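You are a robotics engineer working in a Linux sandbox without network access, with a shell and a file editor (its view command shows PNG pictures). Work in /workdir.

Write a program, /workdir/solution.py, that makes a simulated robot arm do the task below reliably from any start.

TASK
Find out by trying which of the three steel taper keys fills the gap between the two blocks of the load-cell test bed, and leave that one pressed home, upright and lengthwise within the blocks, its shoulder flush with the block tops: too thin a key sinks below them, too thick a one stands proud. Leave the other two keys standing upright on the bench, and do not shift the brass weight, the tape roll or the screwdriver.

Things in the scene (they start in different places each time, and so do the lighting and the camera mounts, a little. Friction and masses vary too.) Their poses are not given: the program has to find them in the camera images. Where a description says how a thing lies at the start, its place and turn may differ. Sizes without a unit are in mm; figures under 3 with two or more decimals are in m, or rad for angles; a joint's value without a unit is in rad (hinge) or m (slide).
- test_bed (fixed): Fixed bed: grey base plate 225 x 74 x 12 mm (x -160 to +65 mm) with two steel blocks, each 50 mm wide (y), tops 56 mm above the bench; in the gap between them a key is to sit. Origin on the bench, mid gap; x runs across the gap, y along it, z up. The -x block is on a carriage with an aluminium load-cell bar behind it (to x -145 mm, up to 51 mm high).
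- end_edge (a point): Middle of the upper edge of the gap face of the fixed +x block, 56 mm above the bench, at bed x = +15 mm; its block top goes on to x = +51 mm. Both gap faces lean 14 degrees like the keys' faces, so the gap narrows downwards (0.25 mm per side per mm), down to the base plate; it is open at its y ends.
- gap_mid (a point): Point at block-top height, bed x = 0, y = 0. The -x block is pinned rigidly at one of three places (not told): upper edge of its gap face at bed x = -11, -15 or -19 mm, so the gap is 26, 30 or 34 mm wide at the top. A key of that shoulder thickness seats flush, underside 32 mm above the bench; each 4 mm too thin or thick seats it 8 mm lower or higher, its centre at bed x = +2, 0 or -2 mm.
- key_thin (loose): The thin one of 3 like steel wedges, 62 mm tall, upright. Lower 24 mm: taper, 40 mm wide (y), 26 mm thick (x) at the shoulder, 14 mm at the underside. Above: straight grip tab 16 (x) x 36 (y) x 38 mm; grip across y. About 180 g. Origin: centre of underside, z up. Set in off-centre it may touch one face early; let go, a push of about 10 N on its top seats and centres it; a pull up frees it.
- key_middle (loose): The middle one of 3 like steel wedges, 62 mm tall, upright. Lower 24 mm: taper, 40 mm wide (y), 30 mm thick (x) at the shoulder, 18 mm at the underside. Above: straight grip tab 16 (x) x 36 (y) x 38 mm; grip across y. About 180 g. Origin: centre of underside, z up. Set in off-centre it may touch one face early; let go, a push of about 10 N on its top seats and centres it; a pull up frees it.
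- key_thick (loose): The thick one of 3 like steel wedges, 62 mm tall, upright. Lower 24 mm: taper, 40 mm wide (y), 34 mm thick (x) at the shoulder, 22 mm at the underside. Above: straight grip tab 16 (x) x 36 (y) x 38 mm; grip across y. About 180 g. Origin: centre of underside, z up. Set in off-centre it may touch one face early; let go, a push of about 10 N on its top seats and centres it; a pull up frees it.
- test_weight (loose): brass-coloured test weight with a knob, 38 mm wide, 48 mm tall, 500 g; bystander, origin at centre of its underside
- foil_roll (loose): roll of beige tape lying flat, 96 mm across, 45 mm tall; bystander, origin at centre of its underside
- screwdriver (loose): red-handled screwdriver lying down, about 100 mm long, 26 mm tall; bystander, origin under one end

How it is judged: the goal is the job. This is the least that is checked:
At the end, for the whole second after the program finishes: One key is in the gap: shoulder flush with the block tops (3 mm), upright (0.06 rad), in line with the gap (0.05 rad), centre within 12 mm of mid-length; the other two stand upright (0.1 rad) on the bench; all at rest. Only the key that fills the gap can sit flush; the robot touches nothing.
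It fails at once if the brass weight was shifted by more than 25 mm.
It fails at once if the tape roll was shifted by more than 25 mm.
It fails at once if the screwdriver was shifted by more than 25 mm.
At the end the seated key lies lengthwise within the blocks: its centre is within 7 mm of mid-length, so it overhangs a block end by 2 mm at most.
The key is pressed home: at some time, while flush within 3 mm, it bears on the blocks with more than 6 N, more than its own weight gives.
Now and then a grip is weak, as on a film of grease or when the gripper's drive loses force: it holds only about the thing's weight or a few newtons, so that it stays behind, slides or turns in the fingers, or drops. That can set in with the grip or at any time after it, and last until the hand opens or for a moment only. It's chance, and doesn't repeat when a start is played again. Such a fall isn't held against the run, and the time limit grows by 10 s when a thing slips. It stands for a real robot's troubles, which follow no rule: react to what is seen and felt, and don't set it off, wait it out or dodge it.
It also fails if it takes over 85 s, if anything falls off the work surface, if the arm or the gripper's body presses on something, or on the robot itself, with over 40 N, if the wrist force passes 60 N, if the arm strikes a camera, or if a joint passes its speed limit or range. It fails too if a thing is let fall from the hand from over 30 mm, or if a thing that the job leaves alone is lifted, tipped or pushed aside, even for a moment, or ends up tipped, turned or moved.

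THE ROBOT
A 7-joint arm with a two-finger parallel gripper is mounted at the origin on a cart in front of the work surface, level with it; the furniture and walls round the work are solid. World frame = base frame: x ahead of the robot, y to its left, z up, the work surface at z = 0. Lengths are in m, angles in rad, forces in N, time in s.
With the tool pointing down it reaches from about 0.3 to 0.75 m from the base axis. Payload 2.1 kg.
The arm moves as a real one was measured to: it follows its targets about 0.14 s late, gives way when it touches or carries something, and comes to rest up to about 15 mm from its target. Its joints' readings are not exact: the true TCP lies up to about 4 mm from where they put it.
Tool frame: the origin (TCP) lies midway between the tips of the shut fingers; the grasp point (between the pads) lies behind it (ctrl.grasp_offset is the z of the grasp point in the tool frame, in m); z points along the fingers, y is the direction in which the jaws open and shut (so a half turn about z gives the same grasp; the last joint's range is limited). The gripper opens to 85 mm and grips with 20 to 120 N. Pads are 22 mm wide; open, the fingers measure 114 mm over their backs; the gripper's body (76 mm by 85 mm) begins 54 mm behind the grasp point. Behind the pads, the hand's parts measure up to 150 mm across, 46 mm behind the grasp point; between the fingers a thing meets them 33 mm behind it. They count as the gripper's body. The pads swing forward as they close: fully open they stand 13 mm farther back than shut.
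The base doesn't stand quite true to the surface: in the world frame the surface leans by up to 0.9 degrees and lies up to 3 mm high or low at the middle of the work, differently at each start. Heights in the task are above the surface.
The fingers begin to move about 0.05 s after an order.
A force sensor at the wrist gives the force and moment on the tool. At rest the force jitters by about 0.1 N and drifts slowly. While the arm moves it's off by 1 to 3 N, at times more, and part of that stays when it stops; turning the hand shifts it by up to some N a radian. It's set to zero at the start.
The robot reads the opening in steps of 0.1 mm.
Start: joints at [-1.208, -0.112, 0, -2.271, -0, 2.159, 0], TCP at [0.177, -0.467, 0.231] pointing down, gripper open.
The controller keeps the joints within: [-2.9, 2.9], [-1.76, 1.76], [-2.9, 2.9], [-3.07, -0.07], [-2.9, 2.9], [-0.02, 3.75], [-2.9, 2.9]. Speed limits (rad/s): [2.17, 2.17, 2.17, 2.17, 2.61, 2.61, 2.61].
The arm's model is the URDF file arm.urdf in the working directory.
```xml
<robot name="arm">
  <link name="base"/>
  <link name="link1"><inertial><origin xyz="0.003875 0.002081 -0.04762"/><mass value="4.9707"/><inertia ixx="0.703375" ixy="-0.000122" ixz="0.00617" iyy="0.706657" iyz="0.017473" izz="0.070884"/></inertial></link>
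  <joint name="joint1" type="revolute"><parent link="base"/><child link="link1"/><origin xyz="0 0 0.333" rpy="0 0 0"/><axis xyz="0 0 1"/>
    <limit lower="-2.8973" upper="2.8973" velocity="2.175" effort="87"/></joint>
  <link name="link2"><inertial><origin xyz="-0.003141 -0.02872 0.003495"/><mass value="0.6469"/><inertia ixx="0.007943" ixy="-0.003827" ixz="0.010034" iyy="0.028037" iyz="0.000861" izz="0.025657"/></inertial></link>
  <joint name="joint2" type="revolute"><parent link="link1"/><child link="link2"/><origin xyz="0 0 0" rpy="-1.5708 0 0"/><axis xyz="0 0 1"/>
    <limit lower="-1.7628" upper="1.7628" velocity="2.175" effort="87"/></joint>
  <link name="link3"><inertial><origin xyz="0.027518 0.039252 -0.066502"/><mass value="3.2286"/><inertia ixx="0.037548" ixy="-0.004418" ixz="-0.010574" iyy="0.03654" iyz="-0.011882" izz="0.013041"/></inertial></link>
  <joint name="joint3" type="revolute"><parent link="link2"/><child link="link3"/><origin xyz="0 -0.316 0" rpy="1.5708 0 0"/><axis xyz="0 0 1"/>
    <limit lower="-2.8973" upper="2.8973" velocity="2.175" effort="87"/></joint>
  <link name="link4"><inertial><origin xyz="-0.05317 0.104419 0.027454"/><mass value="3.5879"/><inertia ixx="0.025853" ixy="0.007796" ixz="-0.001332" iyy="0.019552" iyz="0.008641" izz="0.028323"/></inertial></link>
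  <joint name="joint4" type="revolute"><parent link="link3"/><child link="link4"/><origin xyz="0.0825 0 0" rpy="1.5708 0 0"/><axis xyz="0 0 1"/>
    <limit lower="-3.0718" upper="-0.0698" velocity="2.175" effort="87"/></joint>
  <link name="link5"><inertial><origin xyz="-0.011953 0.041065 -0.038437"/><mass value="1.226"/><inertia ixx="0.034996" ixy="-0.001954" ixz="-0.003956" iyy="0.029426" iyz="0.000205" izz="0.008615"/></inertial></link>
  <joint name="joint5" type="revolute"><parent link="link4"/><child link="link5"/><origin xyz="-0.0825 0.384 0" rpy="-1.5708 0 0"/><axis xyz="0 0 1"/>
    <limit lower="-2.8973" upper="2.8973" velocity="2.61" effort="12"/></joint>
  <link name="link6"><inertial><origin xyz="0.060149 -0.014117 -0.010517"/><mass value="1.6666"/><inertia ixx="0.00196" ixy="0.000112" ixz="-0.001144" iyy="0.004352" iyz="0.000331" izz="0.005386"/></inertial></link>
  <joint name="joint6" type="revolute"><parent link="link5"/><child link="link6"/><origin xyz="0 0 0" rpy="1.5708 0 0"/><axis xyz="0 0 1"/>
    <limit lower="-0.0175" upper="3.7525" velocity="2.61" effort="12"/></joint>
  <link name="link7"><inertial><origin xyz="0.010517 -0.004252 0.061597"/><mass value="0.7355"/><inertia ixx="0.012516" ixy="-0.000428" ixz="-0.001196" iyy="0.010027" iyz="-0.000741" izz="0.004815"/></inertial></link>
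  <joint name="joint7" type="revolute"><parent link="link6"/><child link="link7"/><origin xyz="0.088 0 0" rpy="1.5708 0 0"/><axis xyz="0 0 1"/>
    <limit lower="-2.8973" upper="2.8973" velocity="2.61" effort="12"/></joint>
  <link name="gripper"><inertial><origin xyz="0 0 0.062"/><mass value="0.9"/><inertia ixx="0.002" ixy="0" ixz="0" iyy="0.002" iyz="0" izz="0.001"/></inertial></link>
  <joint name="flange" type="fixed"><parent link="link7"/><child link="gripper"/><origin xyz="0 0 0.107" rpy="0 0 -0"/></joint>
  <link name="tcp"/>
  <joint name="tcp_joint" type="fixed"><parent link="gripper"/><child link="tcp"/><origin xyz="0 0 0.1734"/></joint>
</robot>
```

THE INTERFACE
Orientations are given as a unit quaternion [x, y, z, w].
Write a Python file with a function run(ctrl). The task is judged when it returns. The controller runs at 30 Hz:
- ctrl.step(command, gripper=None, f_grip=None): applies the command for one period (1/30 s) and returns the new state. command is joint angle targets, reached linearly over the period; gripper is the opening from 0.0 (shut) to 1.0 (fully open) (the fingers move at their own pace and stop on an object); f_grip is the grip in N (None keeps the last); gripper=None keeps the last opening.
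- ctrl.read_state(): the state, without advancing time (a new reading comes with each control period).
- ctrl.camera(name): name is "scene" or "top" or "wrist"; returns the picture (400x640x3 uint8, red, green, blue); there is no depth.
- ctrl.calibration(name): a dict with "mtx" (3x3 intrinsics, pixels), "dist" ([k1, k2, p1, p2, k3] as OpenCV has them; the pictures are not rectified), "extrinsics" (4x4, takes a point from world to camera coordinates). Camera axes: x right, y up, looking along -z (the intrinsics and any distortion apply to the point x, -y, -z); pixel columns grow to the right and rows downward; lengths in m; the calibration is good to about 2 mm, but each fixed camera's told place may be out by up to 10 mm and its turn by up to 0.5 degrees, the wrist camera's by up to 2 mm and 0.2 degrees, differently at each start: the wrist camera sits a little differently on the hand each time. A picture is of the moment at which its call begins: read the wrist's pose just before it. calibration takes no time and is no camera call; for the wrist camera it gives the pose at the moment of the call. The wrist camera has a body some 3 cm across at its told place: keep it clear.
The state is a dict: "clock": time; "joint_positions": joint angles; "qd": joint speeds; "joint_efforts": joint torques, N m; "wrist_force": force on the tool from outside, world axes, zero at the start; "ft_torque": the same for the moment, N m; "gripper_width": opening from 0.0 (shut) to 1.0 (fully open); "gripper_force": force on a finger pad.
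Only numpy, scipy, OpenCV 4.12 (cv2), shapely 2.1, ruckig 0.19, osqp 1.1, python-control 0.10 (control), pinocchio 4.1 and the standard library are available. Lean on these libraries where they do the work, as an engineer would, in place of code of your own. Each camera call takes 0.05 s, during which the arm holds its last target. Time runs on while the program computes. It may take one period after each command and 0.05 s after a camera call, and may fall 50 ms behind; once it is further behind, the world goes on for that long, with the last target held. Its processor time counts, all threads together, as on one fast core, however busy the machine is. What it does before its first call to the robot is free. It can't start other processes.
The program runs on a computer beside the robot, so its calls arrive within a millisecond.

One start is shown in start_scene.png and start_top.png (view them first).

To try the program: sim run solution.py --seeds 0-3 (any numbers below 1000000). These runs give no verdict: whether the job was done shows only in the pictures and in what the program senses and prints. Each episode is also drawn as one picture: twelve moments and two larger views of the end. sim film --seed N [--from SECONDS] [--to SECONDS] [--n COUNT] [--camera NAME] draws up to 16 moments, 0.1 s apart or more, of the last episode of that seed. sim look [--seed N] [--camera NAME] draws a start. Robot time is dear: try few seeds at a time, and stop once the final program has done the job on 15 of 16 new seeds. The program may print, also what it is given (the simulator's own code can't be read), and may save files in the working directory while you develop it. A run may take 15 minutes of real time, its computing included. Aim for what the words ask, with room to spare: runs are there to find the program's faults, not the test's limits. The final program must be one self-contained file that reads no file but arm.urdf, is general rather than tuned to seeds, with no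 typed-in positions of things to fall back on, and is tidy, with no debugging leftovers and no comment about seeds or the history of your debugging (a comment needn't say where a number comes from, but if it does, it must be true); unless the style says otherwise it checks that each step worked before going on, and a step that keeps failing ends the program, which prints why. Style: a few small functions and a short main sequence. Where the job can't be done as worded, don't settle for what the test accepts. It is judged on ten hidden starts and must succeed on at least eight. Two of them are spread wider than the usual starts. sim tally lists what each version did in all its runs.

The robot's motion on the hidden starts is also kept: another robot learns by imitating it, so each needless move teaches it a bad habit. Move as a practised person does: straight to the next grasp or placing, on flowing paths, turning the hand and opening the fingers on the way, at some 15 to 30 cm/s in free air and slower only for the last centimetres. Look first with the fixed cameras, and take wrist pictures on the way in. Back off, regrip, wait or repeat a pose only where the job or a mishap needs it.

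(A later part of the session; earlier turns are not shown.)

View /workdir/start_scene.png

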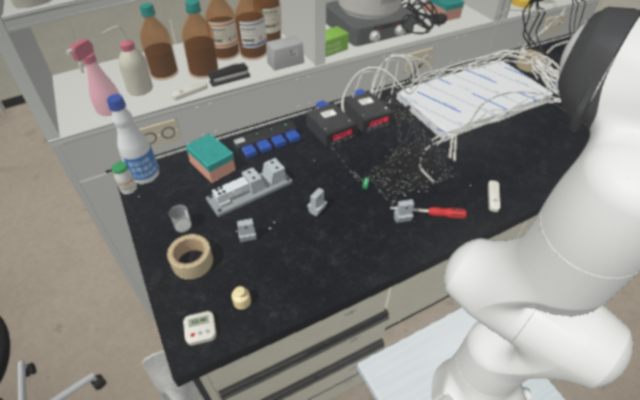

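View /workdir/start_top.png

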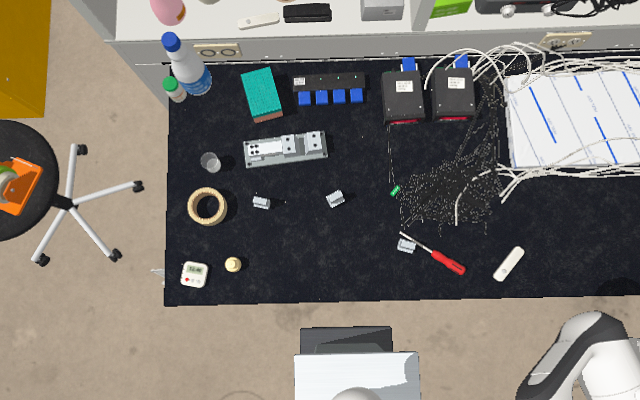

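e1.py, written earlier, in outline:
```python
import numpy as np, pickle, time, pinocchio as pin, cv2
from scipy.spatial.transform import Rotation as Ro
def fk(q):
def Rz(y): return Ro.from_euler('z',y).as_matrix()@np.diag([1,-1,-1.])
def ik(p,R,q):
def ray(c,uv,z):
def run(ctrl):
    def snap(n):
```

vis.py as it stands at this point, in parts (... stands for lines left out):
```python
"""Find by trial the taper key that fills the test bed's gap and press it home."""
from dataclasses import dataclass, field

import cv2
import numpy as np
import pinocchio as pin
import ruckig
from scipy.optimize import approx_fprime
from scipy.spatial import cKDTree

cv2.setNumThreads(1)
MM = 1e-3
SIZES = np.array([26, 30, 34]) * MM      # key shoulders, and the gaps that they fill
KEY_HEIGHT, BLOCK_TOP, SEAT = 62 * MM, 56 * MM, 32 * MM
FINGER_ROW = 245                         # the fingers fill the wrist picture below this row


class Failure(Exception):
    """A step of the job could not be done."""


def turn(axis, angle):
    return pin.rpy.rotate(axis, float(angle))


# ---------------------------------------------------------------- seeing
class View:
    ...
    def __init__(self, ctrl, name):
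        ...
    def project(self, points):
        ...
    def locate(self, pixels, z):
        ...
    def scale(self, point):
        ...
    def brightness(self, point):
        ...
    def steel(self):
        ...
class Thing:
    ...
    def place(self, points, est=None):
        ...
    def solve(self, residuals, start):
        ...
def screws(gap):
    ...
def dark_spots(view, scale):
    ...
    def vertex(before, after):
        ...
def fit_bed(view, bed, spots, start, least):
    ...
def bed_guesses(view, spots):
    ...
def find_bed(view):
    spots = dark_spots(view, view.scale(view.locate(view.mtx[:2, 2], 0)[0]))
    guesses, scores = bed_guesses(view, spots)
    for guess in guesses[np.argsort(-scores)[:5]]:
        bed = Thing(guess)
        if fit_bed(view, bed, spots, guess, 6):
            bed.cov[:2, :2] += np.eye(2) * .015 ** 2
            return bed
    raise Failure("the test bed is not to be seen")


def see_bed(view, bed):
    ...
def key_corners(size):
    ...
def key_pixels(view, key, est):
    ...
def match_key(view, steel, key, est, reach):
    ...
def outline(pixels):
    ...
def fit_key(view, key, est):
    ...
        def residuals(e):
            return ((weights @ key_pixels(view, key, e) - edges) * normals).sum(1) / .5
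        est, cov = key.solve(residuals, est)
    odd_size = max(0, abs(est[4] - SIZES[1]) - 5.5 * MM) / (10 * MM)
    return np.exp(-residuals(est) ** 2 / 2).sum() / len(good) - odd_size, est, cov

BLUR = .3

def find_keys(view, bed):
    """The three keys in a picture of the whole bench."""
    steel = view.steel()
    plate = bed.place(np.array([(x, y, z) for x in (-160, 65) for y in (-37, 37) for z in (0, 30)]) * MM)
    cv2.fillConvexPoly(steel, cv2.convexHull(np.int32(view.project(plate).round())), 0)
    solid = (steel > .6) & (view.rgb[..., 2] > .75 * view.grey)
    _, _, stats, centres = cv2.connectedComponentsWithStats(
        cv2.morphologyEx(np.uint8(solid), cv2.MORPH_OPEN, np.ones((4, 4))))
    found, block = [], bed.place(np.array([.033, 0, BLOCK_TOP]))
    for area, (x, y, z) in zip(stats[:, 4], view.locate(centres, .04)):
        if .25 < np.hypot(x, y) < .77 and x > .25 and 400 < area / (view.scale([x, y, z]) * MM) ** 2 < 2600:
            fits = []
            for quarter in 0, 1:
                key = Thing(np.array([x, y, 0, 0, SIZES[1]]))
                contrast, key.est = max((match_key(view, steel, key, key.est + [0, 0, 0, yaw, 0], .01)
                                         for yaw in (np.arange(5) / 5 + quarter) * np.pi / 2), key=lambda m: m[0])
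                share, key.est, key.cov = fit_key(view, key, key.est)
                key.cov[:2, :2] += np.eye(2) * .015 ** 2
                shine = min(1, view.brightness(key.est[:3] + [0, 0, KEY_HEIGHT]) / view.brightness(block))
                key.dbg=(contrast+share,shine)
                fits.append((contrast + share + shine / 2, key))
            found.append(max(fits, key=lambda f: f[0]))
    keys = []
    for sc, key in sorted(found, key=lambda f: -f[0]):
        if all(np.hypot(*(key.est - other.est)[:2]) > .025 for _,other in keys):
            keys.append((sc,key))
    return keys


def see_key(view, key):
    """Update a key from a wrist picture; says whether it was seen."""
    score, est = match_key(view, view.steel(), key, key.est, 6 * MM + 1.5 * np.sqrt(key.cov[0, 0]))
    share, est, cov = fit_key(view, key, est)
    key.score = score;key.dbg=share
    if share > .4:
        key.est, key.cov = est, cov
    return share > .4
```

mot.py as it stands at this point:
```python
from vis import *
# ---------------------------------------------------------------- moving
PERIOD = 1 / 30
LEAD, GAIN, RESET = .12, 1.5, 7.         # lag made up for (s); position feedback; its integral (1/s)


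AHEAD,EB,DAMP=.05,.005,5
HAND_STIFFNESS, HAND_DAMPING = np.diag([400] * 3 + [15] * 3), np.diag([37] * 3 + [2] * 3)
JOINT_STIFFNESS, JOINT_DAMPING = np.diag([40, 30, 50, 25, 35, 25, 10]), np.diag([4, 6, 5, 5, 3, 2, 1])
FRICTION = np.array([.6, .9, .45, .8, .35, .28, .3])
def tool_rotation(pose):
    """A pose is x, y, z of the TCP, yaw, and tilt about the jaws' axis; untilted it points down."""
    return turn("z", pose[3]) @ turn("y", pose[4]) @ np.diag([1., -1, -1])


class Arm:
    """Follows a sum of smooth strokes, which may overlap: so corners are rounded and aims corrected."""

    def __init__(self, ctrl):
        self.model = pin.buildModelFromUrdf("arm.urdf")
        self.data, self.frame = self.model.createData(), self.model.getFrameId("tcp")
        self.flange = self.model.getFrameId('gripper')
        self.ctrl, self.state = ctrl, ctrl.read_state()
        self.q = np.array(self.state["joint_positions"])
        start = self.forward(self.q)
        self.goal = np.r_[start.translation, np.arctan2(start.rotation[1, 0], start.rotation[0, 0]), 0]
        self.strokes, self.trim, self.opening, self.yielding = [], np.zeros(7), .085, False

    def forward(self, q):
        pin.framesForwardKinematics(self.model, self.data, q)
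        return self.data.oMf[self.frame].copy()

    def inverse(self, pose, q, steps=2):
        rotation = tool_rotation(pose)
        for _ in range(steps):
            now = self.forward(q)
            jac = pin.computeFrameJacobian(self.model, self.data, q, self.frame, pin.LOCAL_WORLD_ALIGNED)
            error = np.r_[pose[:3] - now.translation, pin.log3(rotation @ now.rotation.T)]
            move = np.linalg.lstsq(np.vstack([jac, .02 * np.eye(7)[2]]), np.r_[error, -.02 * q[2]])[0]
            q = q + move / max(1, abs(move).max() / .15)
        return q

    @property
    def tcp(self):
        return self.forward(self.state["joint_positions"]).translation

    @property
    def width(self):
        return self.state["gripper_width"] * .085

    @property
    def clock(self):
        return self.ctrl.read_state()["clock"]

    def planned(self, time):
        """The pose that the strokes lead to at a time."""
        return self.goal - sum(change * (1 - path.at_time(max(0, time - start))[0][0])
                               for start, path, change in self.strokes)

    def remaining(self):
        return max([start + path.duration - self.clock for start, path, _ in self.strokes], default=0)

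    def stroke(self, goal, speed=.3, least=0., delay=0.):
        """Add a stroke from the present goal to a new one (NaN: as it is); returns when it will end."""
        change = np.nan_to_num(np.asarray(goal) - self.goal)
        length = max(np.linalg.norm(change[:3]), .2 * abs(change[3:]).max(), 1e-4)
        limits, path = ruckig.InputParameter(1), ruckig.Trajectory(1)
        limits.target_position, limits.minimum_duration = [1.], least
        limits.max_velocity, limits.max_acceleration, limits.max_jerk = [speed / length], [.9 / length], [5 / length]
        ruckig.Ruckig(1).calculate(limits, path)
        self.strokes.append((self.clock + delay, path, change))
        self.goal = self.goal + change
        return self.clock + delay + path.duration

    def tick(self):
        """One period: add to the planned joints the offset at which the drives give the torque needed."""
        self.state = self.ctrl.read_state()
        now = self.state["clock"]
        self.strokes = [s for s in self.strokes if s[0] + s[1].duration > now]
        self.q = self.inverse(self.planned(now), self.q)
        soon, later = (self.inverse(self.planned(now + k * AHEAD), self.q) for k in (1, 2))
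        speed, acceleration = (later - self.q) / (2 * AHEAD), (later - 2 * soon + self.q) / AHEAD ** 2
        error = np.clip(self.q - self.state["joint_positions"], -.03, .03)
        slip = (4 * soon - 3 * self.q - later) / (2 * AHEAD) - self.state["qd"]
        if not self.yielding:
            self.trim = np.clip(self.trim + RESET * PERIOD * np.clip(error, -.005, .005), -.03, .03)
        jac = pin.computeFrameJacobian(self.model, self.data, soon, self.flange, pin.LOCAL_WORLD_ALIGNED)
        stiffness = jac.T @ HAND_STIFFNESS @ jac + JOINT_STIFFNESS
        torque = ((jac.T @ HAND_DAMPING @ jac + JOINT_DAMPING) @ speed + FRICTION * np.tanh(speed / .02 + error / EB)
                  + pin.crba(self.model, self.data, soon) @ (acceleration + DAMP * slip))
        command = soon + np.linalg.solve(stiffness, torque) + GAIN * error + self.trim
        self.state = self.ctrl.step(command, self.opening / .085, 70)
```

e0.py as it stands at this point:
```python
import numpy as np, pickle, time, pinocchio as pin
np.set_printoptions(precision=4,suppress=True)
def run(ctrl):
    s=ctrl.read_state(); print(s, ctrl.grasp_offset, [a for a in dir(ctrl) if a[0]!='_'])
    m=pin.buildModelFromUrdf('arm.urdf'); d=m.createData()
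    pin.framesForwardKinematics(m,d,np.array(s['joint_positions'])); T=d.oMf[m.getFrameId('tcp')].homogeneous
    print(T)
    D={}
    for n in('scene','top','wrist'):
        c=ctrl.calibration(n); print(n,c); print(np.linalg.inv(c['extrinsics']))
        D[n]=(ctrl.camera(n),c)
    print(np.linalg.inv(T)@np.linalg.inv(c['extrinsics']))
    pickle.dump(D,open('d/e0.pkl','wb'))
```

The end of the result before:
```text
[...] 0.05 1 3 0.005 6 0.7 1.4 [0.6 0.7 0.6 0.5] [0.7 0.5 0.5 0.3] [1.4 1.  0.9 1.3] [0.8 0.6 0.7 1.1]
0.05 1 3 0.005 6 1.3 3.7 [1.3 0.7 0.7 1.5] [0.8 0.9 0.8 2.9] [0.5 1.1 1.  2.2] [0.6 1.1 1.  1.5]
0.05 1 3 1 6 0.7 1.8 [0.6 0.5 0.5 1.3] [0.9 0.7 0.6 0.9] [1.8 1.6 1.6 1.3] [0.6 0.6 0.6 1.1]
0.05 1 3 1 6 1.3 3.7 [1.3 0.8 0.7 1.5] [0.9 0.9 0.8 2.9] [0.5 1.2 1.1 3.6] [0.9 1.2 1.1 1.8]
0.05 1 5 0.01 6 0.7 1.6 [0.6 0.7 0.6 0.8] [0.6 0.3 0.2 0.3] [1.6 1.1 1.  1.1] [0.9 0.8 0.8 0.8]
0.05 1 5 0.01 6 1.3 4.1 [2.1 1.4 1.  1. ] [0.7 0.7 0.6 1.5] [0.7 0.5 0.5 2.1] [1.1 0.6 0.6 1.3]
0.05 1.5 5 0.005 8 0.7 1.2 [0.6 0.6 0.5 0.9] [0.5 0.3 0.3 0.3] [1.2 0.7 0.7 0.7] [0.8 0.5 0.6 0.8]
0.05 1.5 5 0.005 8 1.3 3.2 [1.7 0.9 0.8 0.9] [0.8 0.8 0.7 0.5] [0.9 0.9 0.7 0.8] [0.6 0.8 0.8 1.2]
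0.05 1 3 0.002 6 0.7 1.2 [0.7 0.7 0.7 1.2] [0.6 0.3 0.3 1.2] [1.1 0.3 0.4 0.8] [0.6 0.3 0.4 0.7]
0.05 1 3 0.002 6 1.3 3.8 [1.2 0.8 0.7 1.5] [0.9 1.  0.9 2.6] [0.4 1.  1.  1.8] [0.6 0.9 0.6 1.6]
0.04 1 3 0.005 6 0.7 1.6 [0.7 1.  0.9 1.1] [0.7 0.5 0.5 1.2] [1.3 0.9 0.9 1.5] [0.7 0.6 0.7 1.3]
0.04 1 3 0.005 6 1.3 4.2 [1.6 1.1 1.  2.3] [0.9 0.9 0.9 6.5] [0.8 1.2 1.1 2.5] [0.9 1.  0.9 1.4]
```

```bash
cd /workdir; python - <<'E'
v=open('vis.py').read()
a=v.index('def find_keys')
v=v[:a].replace("BLUR = .3\n\n","\n")+'''def find_keys(view, bed):
    """The key-like things in a picture of the whole bench, the likeliest first."""
    steel = view.steel()
    plate = bed.place(np.array([(x, y, z) for x in (-160, 65) for y in (-37, 37) for z in (0, 30)]) * MM)
    cv2.fillConvexPoly(steel, cv2.convexHull(np.int32(view.project(plate).round())), 0)
    solid = (steel > .6) & (view.rgb[..., 2] > .75 * view.grey)
    _, _, stats, centres = cv2.connectedComponentsWithStats(
        cv2.morphologyEx(np.uint8(solid), cv2.MORPH_OPEN, np.ones((4, 4))))
    block, found, keys = view.brightness(bed.place(np.array([.033, 0, BLOCK_TOP]))), [], []
    for area, (x, y, z) in zip(stats[:, 4], view.locate(centres, .04)):
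        if x < .25 or np.hypot(x, y) > .77 or not 400 < area / (view.scale([x, y, z]) * MM) ** 2 < 2600:
            continue
        for quarter in 0, 1:
            key = Thing(np.array([x, y, 0, 0, SIZES[1]]))
            contrast, key.est = max((match_key(view, steel, key, key.est + [0, 0, 0, yaw, 0], .01)
                                     for yaw in (np.arange(5) / 5 + quarter) * np.pi / 2), key=lambda m: m[0])
            share, key.est, key.cov = fit_key(view, key, key.est)
            key.cov += FIXED_CAMERA_DOUBT
            shine = min(1, view.brightness(key.est[:3] + [0, 0, KEY_HEIGHT]) / block)
            found.append((contrast + share + shine / 2, key))
    for score, key in sorted(found, key=lambda f: -f[0]):
        if score > 1 and all(np.hypot(*(key.est - other.est)[:2]) > .025 for other in keys):
            keys.append(key)
    return keys


def see_key(view, key):
    """Update a key from a wrist picture; says whether it was seen."""
    _, est = match_key(view, view.steel(), key, key.est, 6 * MM + 1.5 * np.sqrt(key.cov[0, 0]))
    share, est, cov = fit_key(view, key, est)
    if share > .45:
        key.est, key.cov = est, cov
    return share > .45


'''
v=v.replace("bed.cov[:2, :2] += np.eye(2) * .015 ** 2","bed.cov += FIXED_CAMERA_DOUBT")
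v=v.replace("\n\nclass Failure",'''BLUR = .3                                # pixels by which a bright thing's edge seems to lie outside it
FIXED_CAMERA_DOUBT = np.diag([.015, .015, .003, .02, .0015]) ** 2


class Failure''',1).replace("from dataclasses import dataclass, field\n","from dataclasses import dataclass, field\nfrom itertools import permutations\n")
v=v.replace("** 2)\n\n    def place","** 2)\n    seen: bool = False                   # by the wrist camera\n\n    def place")
m=open('mot.py').read().replace("from vis import *\n","")
m=m.replace(m[m.index("LEAD, GAIN"):m.index("def tool_rot")],'''AHEAD = .05                              # how long a command takes to act
GAIN, RESET, DAMP = 1., 4., 6.           # feedback on joint error, its integral and its rate
HAND_STIFFNESS, HAND_DAMPING = np.diag([400] * 3 + [15] * 3), np.diag([37] * 3 + [2] * 3)
JOINT_STIFFNESS, JOINT_DAMPING = np.diag([40, 30, 50, 25, 35, 25, 10]), np.diag([4, 6, 5, 5, 3, 2, 1])
FRICTION = np.array([.6, .9, .45, .8, .35, .28, .3])
SAME = np.nan


''').replace("/ EB","/ .004")
m+='''
    def halt(self):
        self.goal, self.strokes = self.planned(self.clock), []

    def rise(self, z, speed=.25, delay=0.):
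        return self.stroke([SAME, SAME, z, SAME, SAME], speed, delay=delay)

    def finish(self, early=0.):
        while self.remaining() > early:
            self.tick()

    def sees(self, point):
        """Whether a point lies in the free part of the wrist picture."""
        cal = self.ctrl.calibration("wrist")
        u, v, w = cal["mtx"] @ (cal["extrinsics"][:3] @ np.r_[point, 1] * [1, -1, -1])
        return 50 < u / w < 590 and 25 < v / w < FINGER_ROW - 15


# ---------------------------------------------------------------- the job
GRIP_HEIGHT = 32 * MM                    # of the TCP above a held key's underside
GRIP_OPENING = 52 * MM
HOVER, CARRY = .16, .115                 # TCP heights: looking at a key; carrying one over the blocks
PUSH = 12.


class Slip(Failure):
    """The key is not in the hand."""


def half_turns(yaw, place):
    """The hand's yaws, a half turn apart, that the last joint can reach at a place."""
    yaws = yaw + np.pi * np.arange(-4, 5)
    return yaws[abs(yaws - np.arctan2(place[1], place[0])) < 2.7]


def nearest_yaw(yaws, to):
    return yaws[abs(yaws - to).argmin()]


def grasp_yaw(arm, key, target):
    """The yaw for grasping a key that leaves least to turn on the way there and on to the target."""
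    onward = half_turns(target.est[3], target.est)
    return min(half_turns(key.est[3], key.est), key=lambda y: abs(y - arm.goal[3]) + 1.1 * abs(onward - y).min())


def likeliest(keys, size):
    """The key that most likely has the size, given that the three differ."""
    order = min(permutations(keys[:3]), key=lambda o: sum(
        (k.est[4] - s) ** 2 / (k.cov[4, 4] + MM ** 2 / 2) for k, s in zip(o, SIZES)))
    return order[abs(SIZES - size).argmin()]


def glance(arm, bed, keys, wanted):
    """Take a wrist picture if it would show the wanted thing or one not yet seen; says if it did."""
    places = {key: [key.est[:3] + [0, 0, .03]] for key in keys} | {bed: bed.place(screws(bed.est[4])[:4])}
    shown = [thing for thing, points in places.items() if any(map(arm.sees, points))]
    if not any(thing is wanted or not thing.seen for thing in shown):
        return False
    view = View(arm.ctrl, "wrist")
    for thing in shown:
        thing.seen |= see_bed(view, thing) if thing is bed else see_key(view, thing)
    return True


def aim(arm, place, yaw):
    arm.stroke([*place[:2], SAME, nearest_yaw(yaw + np.pi * np.arange(-4, 5), arm.goal[3]), SAME], least=.3)


def reach(arm, bed, keys, choose):
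    """Bring the open fingers round the key that choose() names, correcting by pictures on the way."""
    key, looked, descending, arm.opening = None, 0, False, GRIP_OPENING
    while not descending or arm.remaining() > 0:
        if not descending and choose() is not key:
            key = choose()
            arrival = arm.stroke([*key.est[:2], HOVER, grasp_yaw(arm, key, bed), 0])
        if arm.tcp[2] > .125 and arm.clock > looked + .4 and glance(arm, bed, keys[:3], key):
            looked = arm.clock
            if descending or choose() is key:
                aim(arm, key.est, key.est[3])
        elif not descending and key.seen and arm.remaining() < .5:
            arm.rise(key.est[2] + GRIP_HEIGHT, .2)
            descending = True
        elif not descending and arm.clock > arrival + .6:
            keys.remove(key)
            if len(keys) < 3:
                raise Failure("the three keys are not to be seen")
        arm.tick()
    return key


def grip(arm):
    arm.opening, until = 0, arm.clock + .8
    while arm.state["gripper_force"] < 30 and arm.clock < until:
        arm.tick()
    if abs(arm.width - 36 * MM) > 3 * MM:
        raise Slip("the fingers did not close on the key's tab")


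def release(arm):
    arm.opening, arm.yielding, until = GRIP_OPENING, False, arm.clock + 1
    while arm.width < 41 * MM and arm.clock < until:
        arm.tick()


def hold_on(arm):
    arm.tick()
    if arm.width < 30 * MM:
        raise Slip("the key slipped from the fingers")


def feel_down(arm, z, force, tick):
    """Go on down slowly, at most to z, until the hand meets the force; says whether it did."""
    arm.rise(z, .04, delay=max(0, arm.remaining() - .3))
    arm.yielding, felt = True, []
    while arm.remaining() > 0:
        tick()
        felt.append(arm.state["wrist_force"][2])
        if min(felt[-2:]) > force:
            arm.halt()
            return True
    return False


def set_in(arm, bed, keys):
    """Carry the held key to the gap, lower it until the blocks bear it, and let go."""
    def gap_centre():
        return bed.place(np.array([15 * MM - bed.est[4] / 2, 0, 0]))
    arm.rise(CARRY)
    yaw = nearest_yaw(half_turns(bed.est[3], bed.est), arm.goal[3])
    arrival = arm.stroke([*gap_centre()[:2], SAME, yaw, 0], delay=.35)
    looked, bed.seen = arm.clock + .2, False
    while arm.remaining() > .3 or not bed.seen:
        if arm.clock > looked + .35 and glance(arm, bed, [], bed):
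            looked = arm.clock
            aim(arm, gap_centre(), bed.est[3])
        if arm.clock > arrival + 1.5:
            raise Failure("the wrist camera does not find the test bed")
        hold_on(arm)
    seat = bed.est[2] + SEAT + GRIP_HEIGHT
    arm.rise(seat + .015, .12)
    feel_down(arm, seat - .02, 3, lambda: hold_on(arm))
    release(arm)


def press(arm, bed):
    """Push the key home with shut fingers; returns how far its shoulder stands above the block tops."""
    top = bed.est[2] + SEAT + KEY_HEIGHT
    arm.rise(max(top + .014, arm.tcp[2] + .04))
    arm.finish(.2)
    arm.opening = 0
    while arm.remaining() > 0 or arm.width > 15 * MM:
        arm.tick()
    if not feel_down(arm, top - .035, PUSH, arm.tick):
        raise Slip("there is no key in the gap")
    for _ in range(4):
        arm.tick()
    bed.cov[2, 2] += .005 ** 2
    see_bed(View(arm.ctrl, "wrist"), bed)
    arm.yielding = False
    return arm.tcp[2] - (bed.est[2] + SEAT + KEY_HEIGHT)


def run(ctrl):
    arm = Arm(ctrl)
    view = View(ctrl, "top")
    bed = find_bed(view)
    keys = find_keys(view, bed)
    key = reach(arm, bed, keys, lambda: likeliest(keys, bed.est[4]))
    grip(arm)
    set_in(arm, bed, keys)
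    print(press(arm, bed))
    arm.rise(.16)
    arm.finish()
'''
open('solution.py','w').write(v+m)
E
cat > mk.py <<'E'
import sys
s=open('solution.py').read().replace('def run(ctrl)','def run0(ctrl)')
s+='''
import pickle,time,os
np.set_printoptions(precision=1,suppress=True,linewidth=200)
LOG=[];PIC=[];CT=[None]
class W:
    def __init__(s,c): s.c=c;s.grasp_offset=c.grasp_offset
    def read_state(s): return s.c.read_state()
    def calibration(s,n): return s.c.calibration(n)
    def camera(s,n):
        c=s.c.calibration(n);st=s.c.read_state();i=s.c.camera(n);PIC.append((n,i,c,st));return i
    def step(s,q,g=None,f=None):
        st=s.c.step(q,g,f);LOG.append((np.array(q),st,A[0].planned(st['clock']),g));return st
A=[];_i=Arm.__init__
def _init(s,c): _i(s,c);A[:]=[s]
Arm.__init__=_init
def wrap(n,show):
    f=globals()[n]
    def g(*a,**k):
        r=f(*a,**k);print('%.2f'%CT[0].read_state()['clock'],n,show(a,r));return r
    globals()[n]=g
wrap('find_bed',lambda a,r:r.est*1e3);wrap('find_keys',lambda a,r:[(k.est*1e3).round(1).tolist() for k in r])
if os.path.exists('verbose'):
    wrap('see_bed',lambda a,r:(r,a[1].est*1e3));wrap('see_key',lambda a,r:(r,a[1].est*1e3))
wrap('reach',lambda a,r:(r.est*1e3,(a[0].tcp-a[0].goal[:3])*1e3));wrap('grip',lambda a,r:a[0].width*1e3)
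wrap('feel_down',lambda a,r:(r,a[0].tcp*1e3,a[0].state['wrist_force']));wrap('press',lambda a,r:(r,a[1].est*1e3,a[0].state['wrist_force']))
'''+(open(sys.argv[1]).read() if len(sys.argv)>1 else '')+'''
def run(ctrl):
    CT[0]=ctrl;w=W(ctrl)
    try:
        run0(w);w.camera('wrist')
    finally:
        n=len(os.listdir('d'));pickle.dump((LOG,PIC),open(f'd/r{n}.pkl','wb'));print('log',n)
'''
open('dev.py','w').write(s)
E
touch verbose; python mk.py; sim run dev.py --seeds 1
```

```text
seed 1: ran (9.13 s, 0.05 s of it while the program computed)
  peaks (forces smoothed over 0.04 s; joint_speed as a share of its limit): {'wrist_N': 15.04, 'joint_speed': 0.52}
  printed:
    0.05 find_bed [  651.2    27.4    -0.8 -1257.2    29.5]
    0.10 find_keys [[520.2, 26.5, -0.1, 2552.9, 34.1], [447.2, -148.4, 0.2, 1025.9, 29.7], [442.5, 300.6, -0.2, 2629.7, 26.3], [655.0, 341.8, -0.1, -82.3, 36.2]]
    1.38 see_key (np.True_, array([ 453.6, -158.7,   -1.2, 1050.7,   30.4]))
    1.87 see_key (np.True_, array([ 452.1, -160. ,   -1.1, 1045.6,   30.1]))
    2.60 reach (array([ 452.1, -160. ,   -1.1, 1045.6,   30.1]), array([ 0.1,  1.4, -1. ]))
    2.80 grip 34.88185011709602
    3.82 see_bed (True, array([  658. ,    16.9,    -2. , -1254.5,    29.6]))
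    4.23 see_bed (True, array([  658.8,    16.4,    -2.4, -1252.1,    30.1]))
    5.17 feel_down (True, array([659.4,  17. ,  60.1]), array([-3.7,  1.8,  7.7]))
    6.80 feel_down (True, array([658.8,  16.7,  92.4]), array([-4.2,  0.6, 13.6]))
    6.98 see_bed (True, array([  658.4,    16.5,    -1.4, -1254.4,    29.8]))
    6.98 press (np.float64(-0.00025055979191304645), array([  658.4,    16.5,    -1.4, -1254.4,    29.8]), array([-4.8,  0.7, 14.3]))
    -0.00025055979191304645
    log 2
seed 1 drawn, picture: /workdir/pics/film_4_1.png
1 run
```

View /workdir/pics/film_4_1.png

```bash
cd /workdir; cat > sh.py <<'E'
import pickle,sys,cv2,numpy as np
from e1 import fk
np.set_printoptions(precision=1,suppress=True,linewidth=200)
L,P=pickle.load(open(f'd/r{sys.argv[1]}.pkl','rb'))
I=[cv2.putText(p[1][...,::-1].copy(),'%.2f'%p[3]['clock'],(5,20),0,.7,(0,255,0),2) for p in P]
I+=[I[0]*0]*(-len(I)%3);cv2.imwrite('m.png',np.vstack([np.hstack(I[i:i+3]) for i in range(0,len(I),3)]))
if len(sys.argv)>2:
  a,b,k=map(float,sys.argv[2:5]);pp=None
  for i,(c,s,p,g) in enumerate(L):
    x=fk(s['joint_positions'])[:3,3];v=0 if pp is None else np.linalg.norm(x-pp[0])/(s['clock']-pp[1]);pp=x,s['clock']
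    if a<s['clock']<b and i%k==0: print('%.2f'%s['clock'],x*1e3,(x-p[:3])*1e3,'v%.2f'%v,s['wrist_force'],'w%.1f f%.0f'%(s['gripper_width']*85,s['gripper_force']))
E
python sh.py 2 0 10 2
```

View /workdir/m.png

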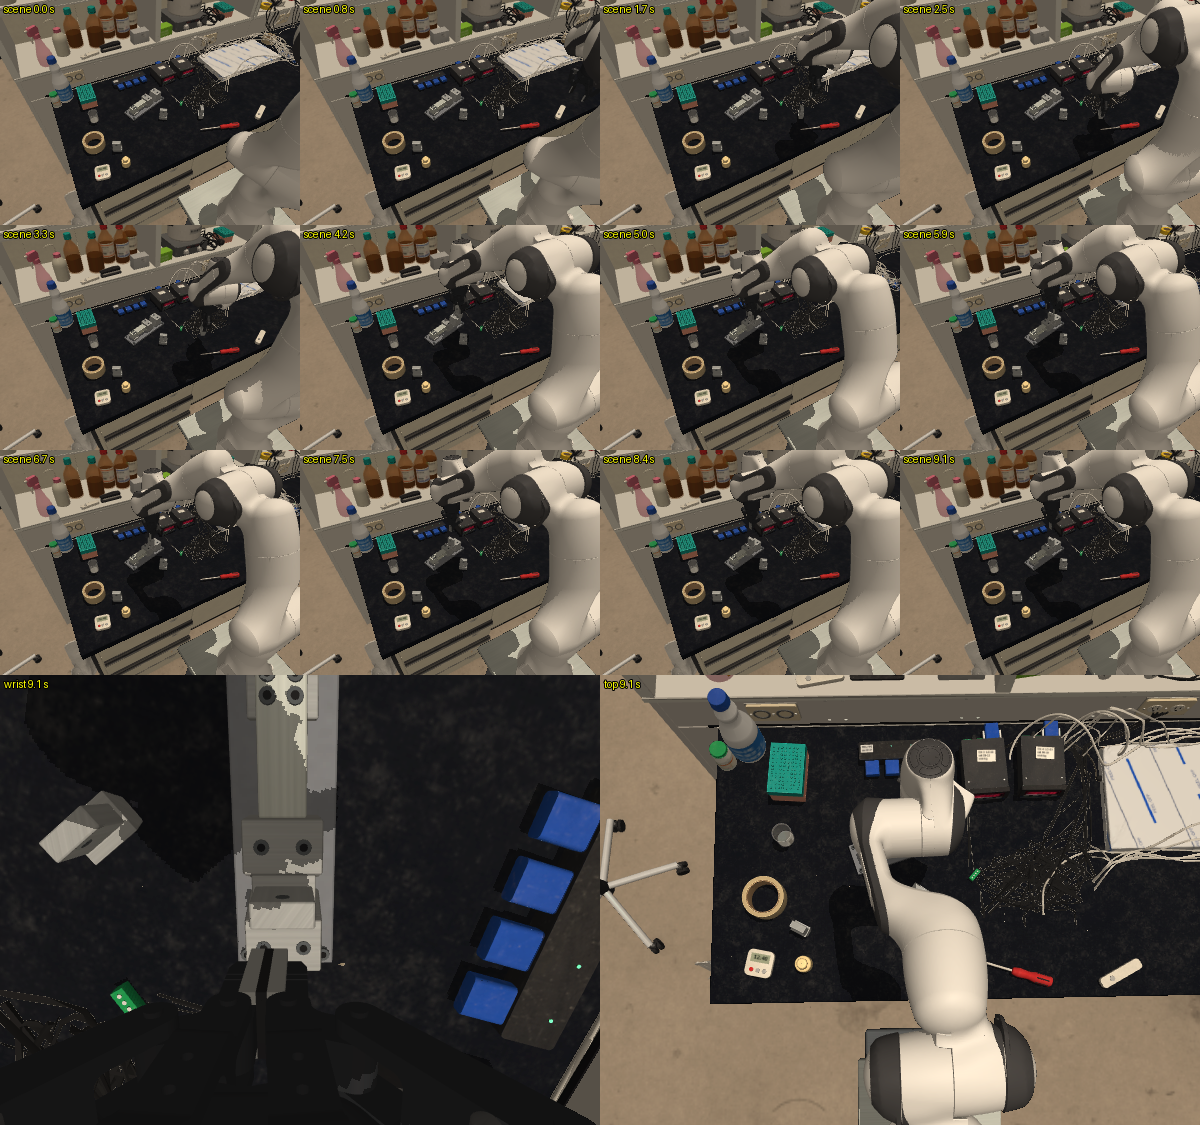

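```text
0.13 [ 177.4 -467.4  231.5] [-0. -0.  0.] v0.00 [-0.   0.1  0. ] w85.0 f0
0.20 [ 177.7 -467.   231.2] [-0.3 -0.2 -0.2] v0.01 [-0.5 -0.4  0.6] w79.5 f0
0.27 [ 179.2 -464.9  229.9] [-0.7 -0.4 -1. ] v0.05 [-0.5 -0.6 -0.1] w70.6 f0
0.33 [ 183.2 -460.6  228. ] [-0.9 -1.1 -1.8] v0.11 [-1.7 -2.   1. ] w61.2 f0
0.40 [ 190.  -453.4  225.9] [-0.8 -1.8 -2. ] v0.17 [-0.8 -1.7  1.6] w52.6 f0
0.47 [ 199.5 -442.7  223.6] [-0.7 -2.1 -1.9] v0.23 [-1.  -0.3  0.9] w52.0 f0
0.53 [ 211.  -429.1  220.9] [-0.4 -1.9 -1.6] v0.28 [-2.8  1.7  1.7] w52.0 f0
0.60 [ 223.8 -413.9  217.7] [-0.1 -1.4 -1.5] v0.31 [-0.2  0.6  0.3] w52.0 f0
0.67 [ 236.8 -398.1  214.4] [ 0.1 -0.7 -1.5] v0.31 [-1.2  0.2 -1.8] w52.0 f0
0.73 [ 249.5 -382.5  210.9] [ 0.1 -0.2 -1.5] v0.30 [-0.5  1.  -3.3] w52.0 f0
0.80 [ 261.9 -367.3  207.6] [-0.1 -0.  -1.5] v0.30 [-0.6 -1.   0.3] w52.0 f0
0.87 [ 274.4 -352.4  204.4] [-0.4 -0.1 -1.3] v0.29 [-0.7  0.3 -1.3] w52.0 f0
0.93 [ 286.9 -337.6  201.2] [-0.6 -0.3 -1.1] v0.30 [-1.6 -0.1 -0.6] w52.0 f0
1.00 [ 299.7 -322.6  198. ] [-0.6 -0.4 -0.9] v0.30 [-0.2 -0.9  1.8] w52.0 f0
1.07 [ 312.5 -307.6  194.8] [-0.5 -0.5 -0.8] v0.30 [-2.  -0.7 -0. ] w52.0 f0
1.13 [ 325.1 -292.2  191.9] [-0.6 -0.1 -0.3] v0.30 [-2.   0.4 -1. ] w52.0 f0
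1.20 [ 337.5 -276.8  189.2] [-0.9  0.2  0.4] v0.30 [-0.3  0.  -0.9] w52.0 f0
1.27 [ 350.1 -261.6  186.5] [-1.1  0.4  1.1] v0.30 [0.  1.3 0.5] w52.0 f0
1.33 [ 362.8 -246.6  183.4] [-1.1  0.3  1.3] v0.30 [1.1 0.  1.5] w52.0 f0
1.45 [ 383.2 -221.9  177. ] [-3.1 -1.1  0.8] v0.26 [ 0.7  1.1 -1. ] w52.0 f0
1.52 [ 396.6 -208.6  173.7] [-3.3 -1.5  0.9] v0.30 [-1.1 -1.3  0.7] w52.0 f0
1.58 [ 412.1 -195.2  170.6] [-2.2 -0.   1.1] v0.31 [-1.1  2.4 -1.7] w52.0 f0
1.65 [ 426.9 -183.   167. ] [-0.8  1.6  1.4] v0.28 [-0.7  3.3  0.1] w52.0 f0
1.72 [ 438.9 -173.   161.4] [0.2 2.4 1.4] v0.24 [-0.1  0.3  0.7] w52.0 f0
1.78 [ 447.  -165.4  153. ] [0.9 2.1 1.4] v0.21 [-0.4  1.7  2.2] w52.0 f0
1.90 [ 453.4 -158.3  131.8] [0.9 1.7 1.5] v0.20 [0.4 1.6 1.4] w52.0 f0
1.97 [ 454.5 -157.8  118.9] [1.4 1.4 2. ] v0.20 [-0.2  1.8  1.2] w52.0 f0
2.03 [ 454.4 -158.3  104.9] [1.7 1.1 1.4] v0.21 [-0.4  0.6  0.3] w52.0 f0
2.10 [ 453.3 -158.2   90.5] [1.1 1.6 0.3] v0.22 [-0.7  0.3 -0.3] w52.0 f0
2.17 [ 452.4 -157.9   76.5] [ 0.4  2.  -0.4] v0.21 [ 0.3  0.9 -1.3] w52.0 f0
2.23 [ 452.4 -158.    63.3] [ 0.3  2.  -0.3] v0.19 [ 1.6  0.8 -1. ] w52.0 f0
2.30 [ 452.8 -158.1   51.2] [0.7 1.9 0. ] v0.18 [ 1.1  0.6 -0.2] w52.0 f0
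2.37 [ 452.9 -158.2   40.9] [ 0.8  1.8 -0.1] v0.14 [ 0.4  0.5 -0.5] w52.0 f0
2.43 [ 452.6 -158.2   33.8] [ 0.6  1.8 -0.7] v0.09 [-1.1 -0.9 -1.2] w52.0 f0
2.50 [ 452.2 -158.3   30.3] [ 0.2  1.7 -1.3] v0.04 [-0.2  0.4 -0.9] w52.0 f0
2.57 [ 451.9 -158.4   29.7] [-0.1  1.6 -1.2] v0.00 [-0.9  0.4 -0.4] w52.0 f0
2.63 [ 452.3 -158.7   29.9] [ 0.2  1.3 -0.9] v0.01 [-0.3  0.   0.3] w52.0 f0
2.70 [ 452.3 -158.9   30. ] [ 0.2  1.1 -0.9] v0.00 [-0.8  0.1 -0. ] w46.2 f0
2.77 [ 452.3 -159.    30. ] [ 0.2  1.  -0.9] v0.00 [ 0.7 -0.5  1.2] w36.3 f0
2.83 [ 452.8 -159.3   31. ] [0.7 0.7 0.2] v0.01 [-0.   0.1 -0.9] w34.9 f71
2.90 [ 452.4 -159.3   31. ] [ 0.3  0.7 -0.7] v0.01 [-0.9  0.3 -2.2] w34.9 f71
2.97 [ 452.1 -159.4   32.2] [-0.   0.6 -2.4] v0.03 [-1.3  0.1 -3.1] w34.9 f71
3.03 [ 452.2 -159.6   37.2] [ 0.1  0.4 -4.1] v0.09 [ 0.  -0.3 -3.7] w34.9 f70
3.10 [ 452.3 -159.7   46.6] [ 0.2  0.2 -4.9] v0.16 [-0.5 -0.4 -3.6] w34.9 f70
3.17 [ 452.1 -159.7   59.6] [-0.   0.3 -4.7] v0.20 [-0.8  0.1 -2.1] w34.9 f70
3.23 [ 452.1 -159.6   74.2] [-0.3  0.1 -3.7] v0.22 [-0.1  0.4 -3.4] w34.9 f70
3.30 [ 453.4 -158.8   88.6] [-0.7 -0.7 -2.5] v0.21 [-1.4 -0.  -1.6] w34.9 f70
3.37 [ 456.7 -156.1  100.6] [-1.5 -1.9 -1.5] v0.18 [-2.9 -1.8 -1.2] w34.9 f71
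3.43 [ 462.8 -150.4  108.9] [-2.4 -2.8 -0.9] v0.18 [-1.4 -1.8  1.2] w34.9 f71
3.50 [ 472.1 -141.3  113.5] [-3.  -3.  -0.2] v0.22 [-3.  -1.1 -1.2] w34.9 f71
3.57 [ 484.4 -129.3  115.6] [-3.2 -2.7  0.7] v0.27 [-3.3 -1.  -3.6] w34.9 f71
3.63 [ 498.8 -115.8  116.2] [-2.8 -2.3  1.2] v0.30 [-0.  -0.2 -3.9] w34.9 f71
3.70 [ 514.1 -101.8  116.2] [-2.1 -2.1  1.2] v0.31 [-0.9 -0.8 -3.3] w34.9 f71
3.77 [529.3 -88.1 115.9] [-1.5 -2.   0.9] v0.31 [ 0.6  0.8 -2.3] w34.9 f71
3.88 [553.9 -65.8 115. ] [-2.5 -3.5 -0. ] v0.27 [-2.2 -0.8 -3. ] w34.9 f71
3.95 [569.  -53.6 115. ] [-2.9 -3.6 -0. ] v0.30 [-4.2 -0.8 -6.5] w34.9 f71
4.02 [586.2 -41.6 115.5] [-2.2 -2.5  0.5] v0.32 [-1.3  0.7 -3.1] w34.9 f70
4.08 [603.7 -30.  115.9] [-1.2 -1.3  0.9] v0.31 [ 0.  -0.3 -1.1] w34.9 f70
4.15 [620.1 -18.4 115.7] [-0.4 -0.9  0.7] v0.29 [ 1.6 -0.9 -0.4] w34.9 f70
4.27 [642.1   0.4 114.6] [ 0.5 -0.9 -0.4] v0.24 [ 3.   0.5 -1.3] w34.9 f70
4.33 [650.2   8.2 113.9] [ 0.3 -0.6 -1.1] v0.16 [ 0.6  0.3 -0.5] w34.9 f70
4.40 [655.8  13.6 113.2] [ 0.5  0.1 -1. ] v0.10 [0.7 1.6 0.6] w34.9 f70
4.47 [658.8  16.6 110.8] [ 0.9  0.8 -0.4] v0.07 [ 1.2  1.2 -0.4] w34.9 f70
4.53 [659.2  17.3 105.4] [0.5 0.9 0.2] v0.09 [ 1.1  1.  -0.3] w34.9 f70
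4.60 [659.2  17.   98. ] [0.4 0.6 0.4] v0.12 [ 1.1 -0.6 -0.3] w34.9 f70
4.67 [659.2  16.9  89.8] [0.5 0.5 0.1] v0.12 [ 0.8 -0.8 -2.4] w34.9 f70
4.73 [659.2  16.9  81.7] [ 0.4  0.5 -0.2] v0.12 [ 0.6  0.1 -1. ] w34.9 f70
4.80 [659.2  16.9  74.8] [ 0.4  0.5 -0.4] v0.10 [-0.   0.1 -2. ] w34.9 f70
4.87 [659.3  16.9  70.2] [ 0.6  0.5 -0.7] v0.06 [ 0.4  0.3 -2.2] w34.9 f70
4.93 [659.4  16.9  67.3] [ 0.7  0.5 -0.8] v0.04 [-0.3  0.  -1.7] w34.9 f70
5.00 [659.4  16.9  65. ] [ 0.6  0.5 -0.4] v0.03 [-0.5 -0.5 -1. ] w34.9 f70
5.07 [659.4  16.9  62.7] [ 0.6  0.5 -0.1] v0.04 [-0.4 -0.2 -1.3] w34.9 f70
5.13 [659.2  17.1  60.2] [0.5 0.7 0.1] v0.04 [-1.4 -2.  11.2] w34.9 f72
5.20 [659.4  17.   60.1] [0.6 0.6 1.4] v0.00 [-3.7  0.8  7.3] w34.9 f72
5.27 [659.4  17.1  60. ] [0.7 0.6 1.3] v0.00 [-0.   0.1  0.3] w40.8 f0
5.33 [659.8  17.1  59.9] [1.1 0.6 1.2] v0.00 [-0.2  0.3  0.2] w50.4 f0
5.40 [659.9  17.   60.2] [1.2 0.6 0.6] v0.01 [-0.1 -0.1 -0.5] w52.0 f0
5.47 [660.4  17.1  62. ] [ 1.7  0.6 -0.6] v0.04 [-0.2  0.2 -1.1] w52.0 f0
5.53 [660.5  17.   66.9] [ 1.8  0.6 -1.9] v0.09 [ 0.7  0.1 -0.6] w52.0 f0
5.60 [659.9  17.   74.9] [ 1.2  0.5 -2.4] v0.13 [ 0.1  1.1 -1.4] w52.0 f0
5.67 [659.2  16.9  84.6] [ 0.4  0.5 -2. ] v0.15 [ 0.2 -0.6 -0.4] w52.0 f0
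5.73 [659.   16.9  94.2] [ 0.2  0.4 -0.9] v0.14 [-0.6  1.4  0.6] w52.0 f0
5.80 [659.1  16.8 101.7] [0.3 0.4 0.1] v0.10 [0.5 0.2 1.1] w52.0 f0
5.87 [659.   16.8 105.5] [0.2 0.3 0.7] v0.04 [0.3 0.1 1.1] w50.6 f0
5.93 [659.   16.7 106.2] [0.3 0.3 0.6] v0.00 [0.3 0.2 0.3] w41.3 f0
6.00 [658.9  16.7 106.2] [0.2 0.3 0.5] v0.00 [-0.3 -0.1  0.3] w31.4 f0
6.07 [658.9  16.7 106.2] [0.2 0.3 0.5] v0.00 [-0.   0.2 -0. ] w21.4 f0
6.13 [658.9  16.7 106.2] [0.2 0.3 0.5] v0.00 [ 0.   0.4 -0.2] w11.4 f0
6.20 [658.9  16.7 106.1] [0.2 0.3 0.7] v0.00 [-0.2  0.5  0.5] w1.5 f0
6.27 [658.6  16.7 105.3] [-0.1  0.2  1.5] v0.02 [-0.2  0.3  1. ] w0.0 f0
6.33 [658.5  16.7 103.1] [-0.3  0.2  1.9] v0.04 [-0.5  0.3 -0.3] w0.0 f0
6.40 [658.5  16.7 100.3] [-0.2  0.2  1.7] v0.04 [-0.   0.9  0.7] w0.0 f0
6.47 [658.5  16.7  97.3] [-0.2  0.2  1.4] v0.04 [ 0.1  0.1 -0.4] w0.0 f0
6.53 [658.6  16.7  94.5] [-0.2  0.2  1.3] v0.04 [ 0.2  0.3 -0. ] w0.0 f0
6.60 [658.8  16.7  92.5] [0.1 0.2 2. ] v0.02 [-4.5  0.6  8.6] w0.0 f4
6.67 [658.9  16.7  92.6] [0.1 0.2 4.7] v0.00 [-2.   0.3  6.7] w0.0 f3
6.73 [658.9  16.7  92.5] [0.1 0.2 7.3] v0.00 [-3.   0.2 10.5] w0.0 f5
6.80 [658.8  16.7  92.4] [0.1 0.2 9.9] v0.00 [-4.2  0.6 13.6] w0.0 f7
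6.87 [658.9  16.7  92.4] [0.2 0.2 9.9] v0.00 [-4.6  0.6 14.2] w0.0 f7
6.93 [658.9  16.7  92.4] [0.1 0.2 9.9] v0.00 [-4.8  0.7 14.3] w0.0 f7
7.05 [658.9  16.7  92.5] [0.2 0.2 9.7] v0.00 [-3.9  0.4 11.9] w0.0 f6
7.12 [659.   16.7  92.7] [0.2 0.2 8.1] v0.00 [-2.8  0.8  6.8] w0.0 f3
7.18 [659.2  16.7  93.2] [0.4 0.2 4. ] v0.01 [-0.7  0.2 -1.3] w0.0 f0
7.25 [659.3  16.6  96.1] [ 0.6  0.2 -1.6] v0.06 [-0.1 -0.2 -2.2] w0.0 f0
7.32 [658.9  16.6 103.8] [ 0.2  0.2 -5.3] v0.14 [-0.8 -1.1 -2. ] w0.0 f0
7.38 [658.7  16.6 116.3] [ 0.   0.2 -5.6] v0.20 [-1.3 -0.4 -0.6] w0.0 f0
7.45 [659.   16.6 130.9] [ 0.3  0.1 -3.7] v0.22 [1.  0.2 2.3] w0.0 f0
7.52 [659.   16.6 144.2] [ 0.3  0.1 -1.6] v0.19 [-0.3 -0.1  2. ] w0.0 f0
7.58 [658.7  16.6 153.7] [-0.   0.1 -0.2] v0.12 [-0.5  0.1  1.9] w0.0 f0
7.65 [658.4  16.6 158.5] [-0.4  0.1  0.2] v0.06 [-0.1 -0.6  1.6] w0.0 f0
7.72 [658.3  16.6 159.6] [-0.5  0.1 -0.2] v0.01 [0.4 0.1 1. ] w0.0 f0
7.78 [658.2  16.6 159.6] [-0.5  0.1 -0.4] v0.00 [ 0.  -0.3  0.4] w0.0 f0
```

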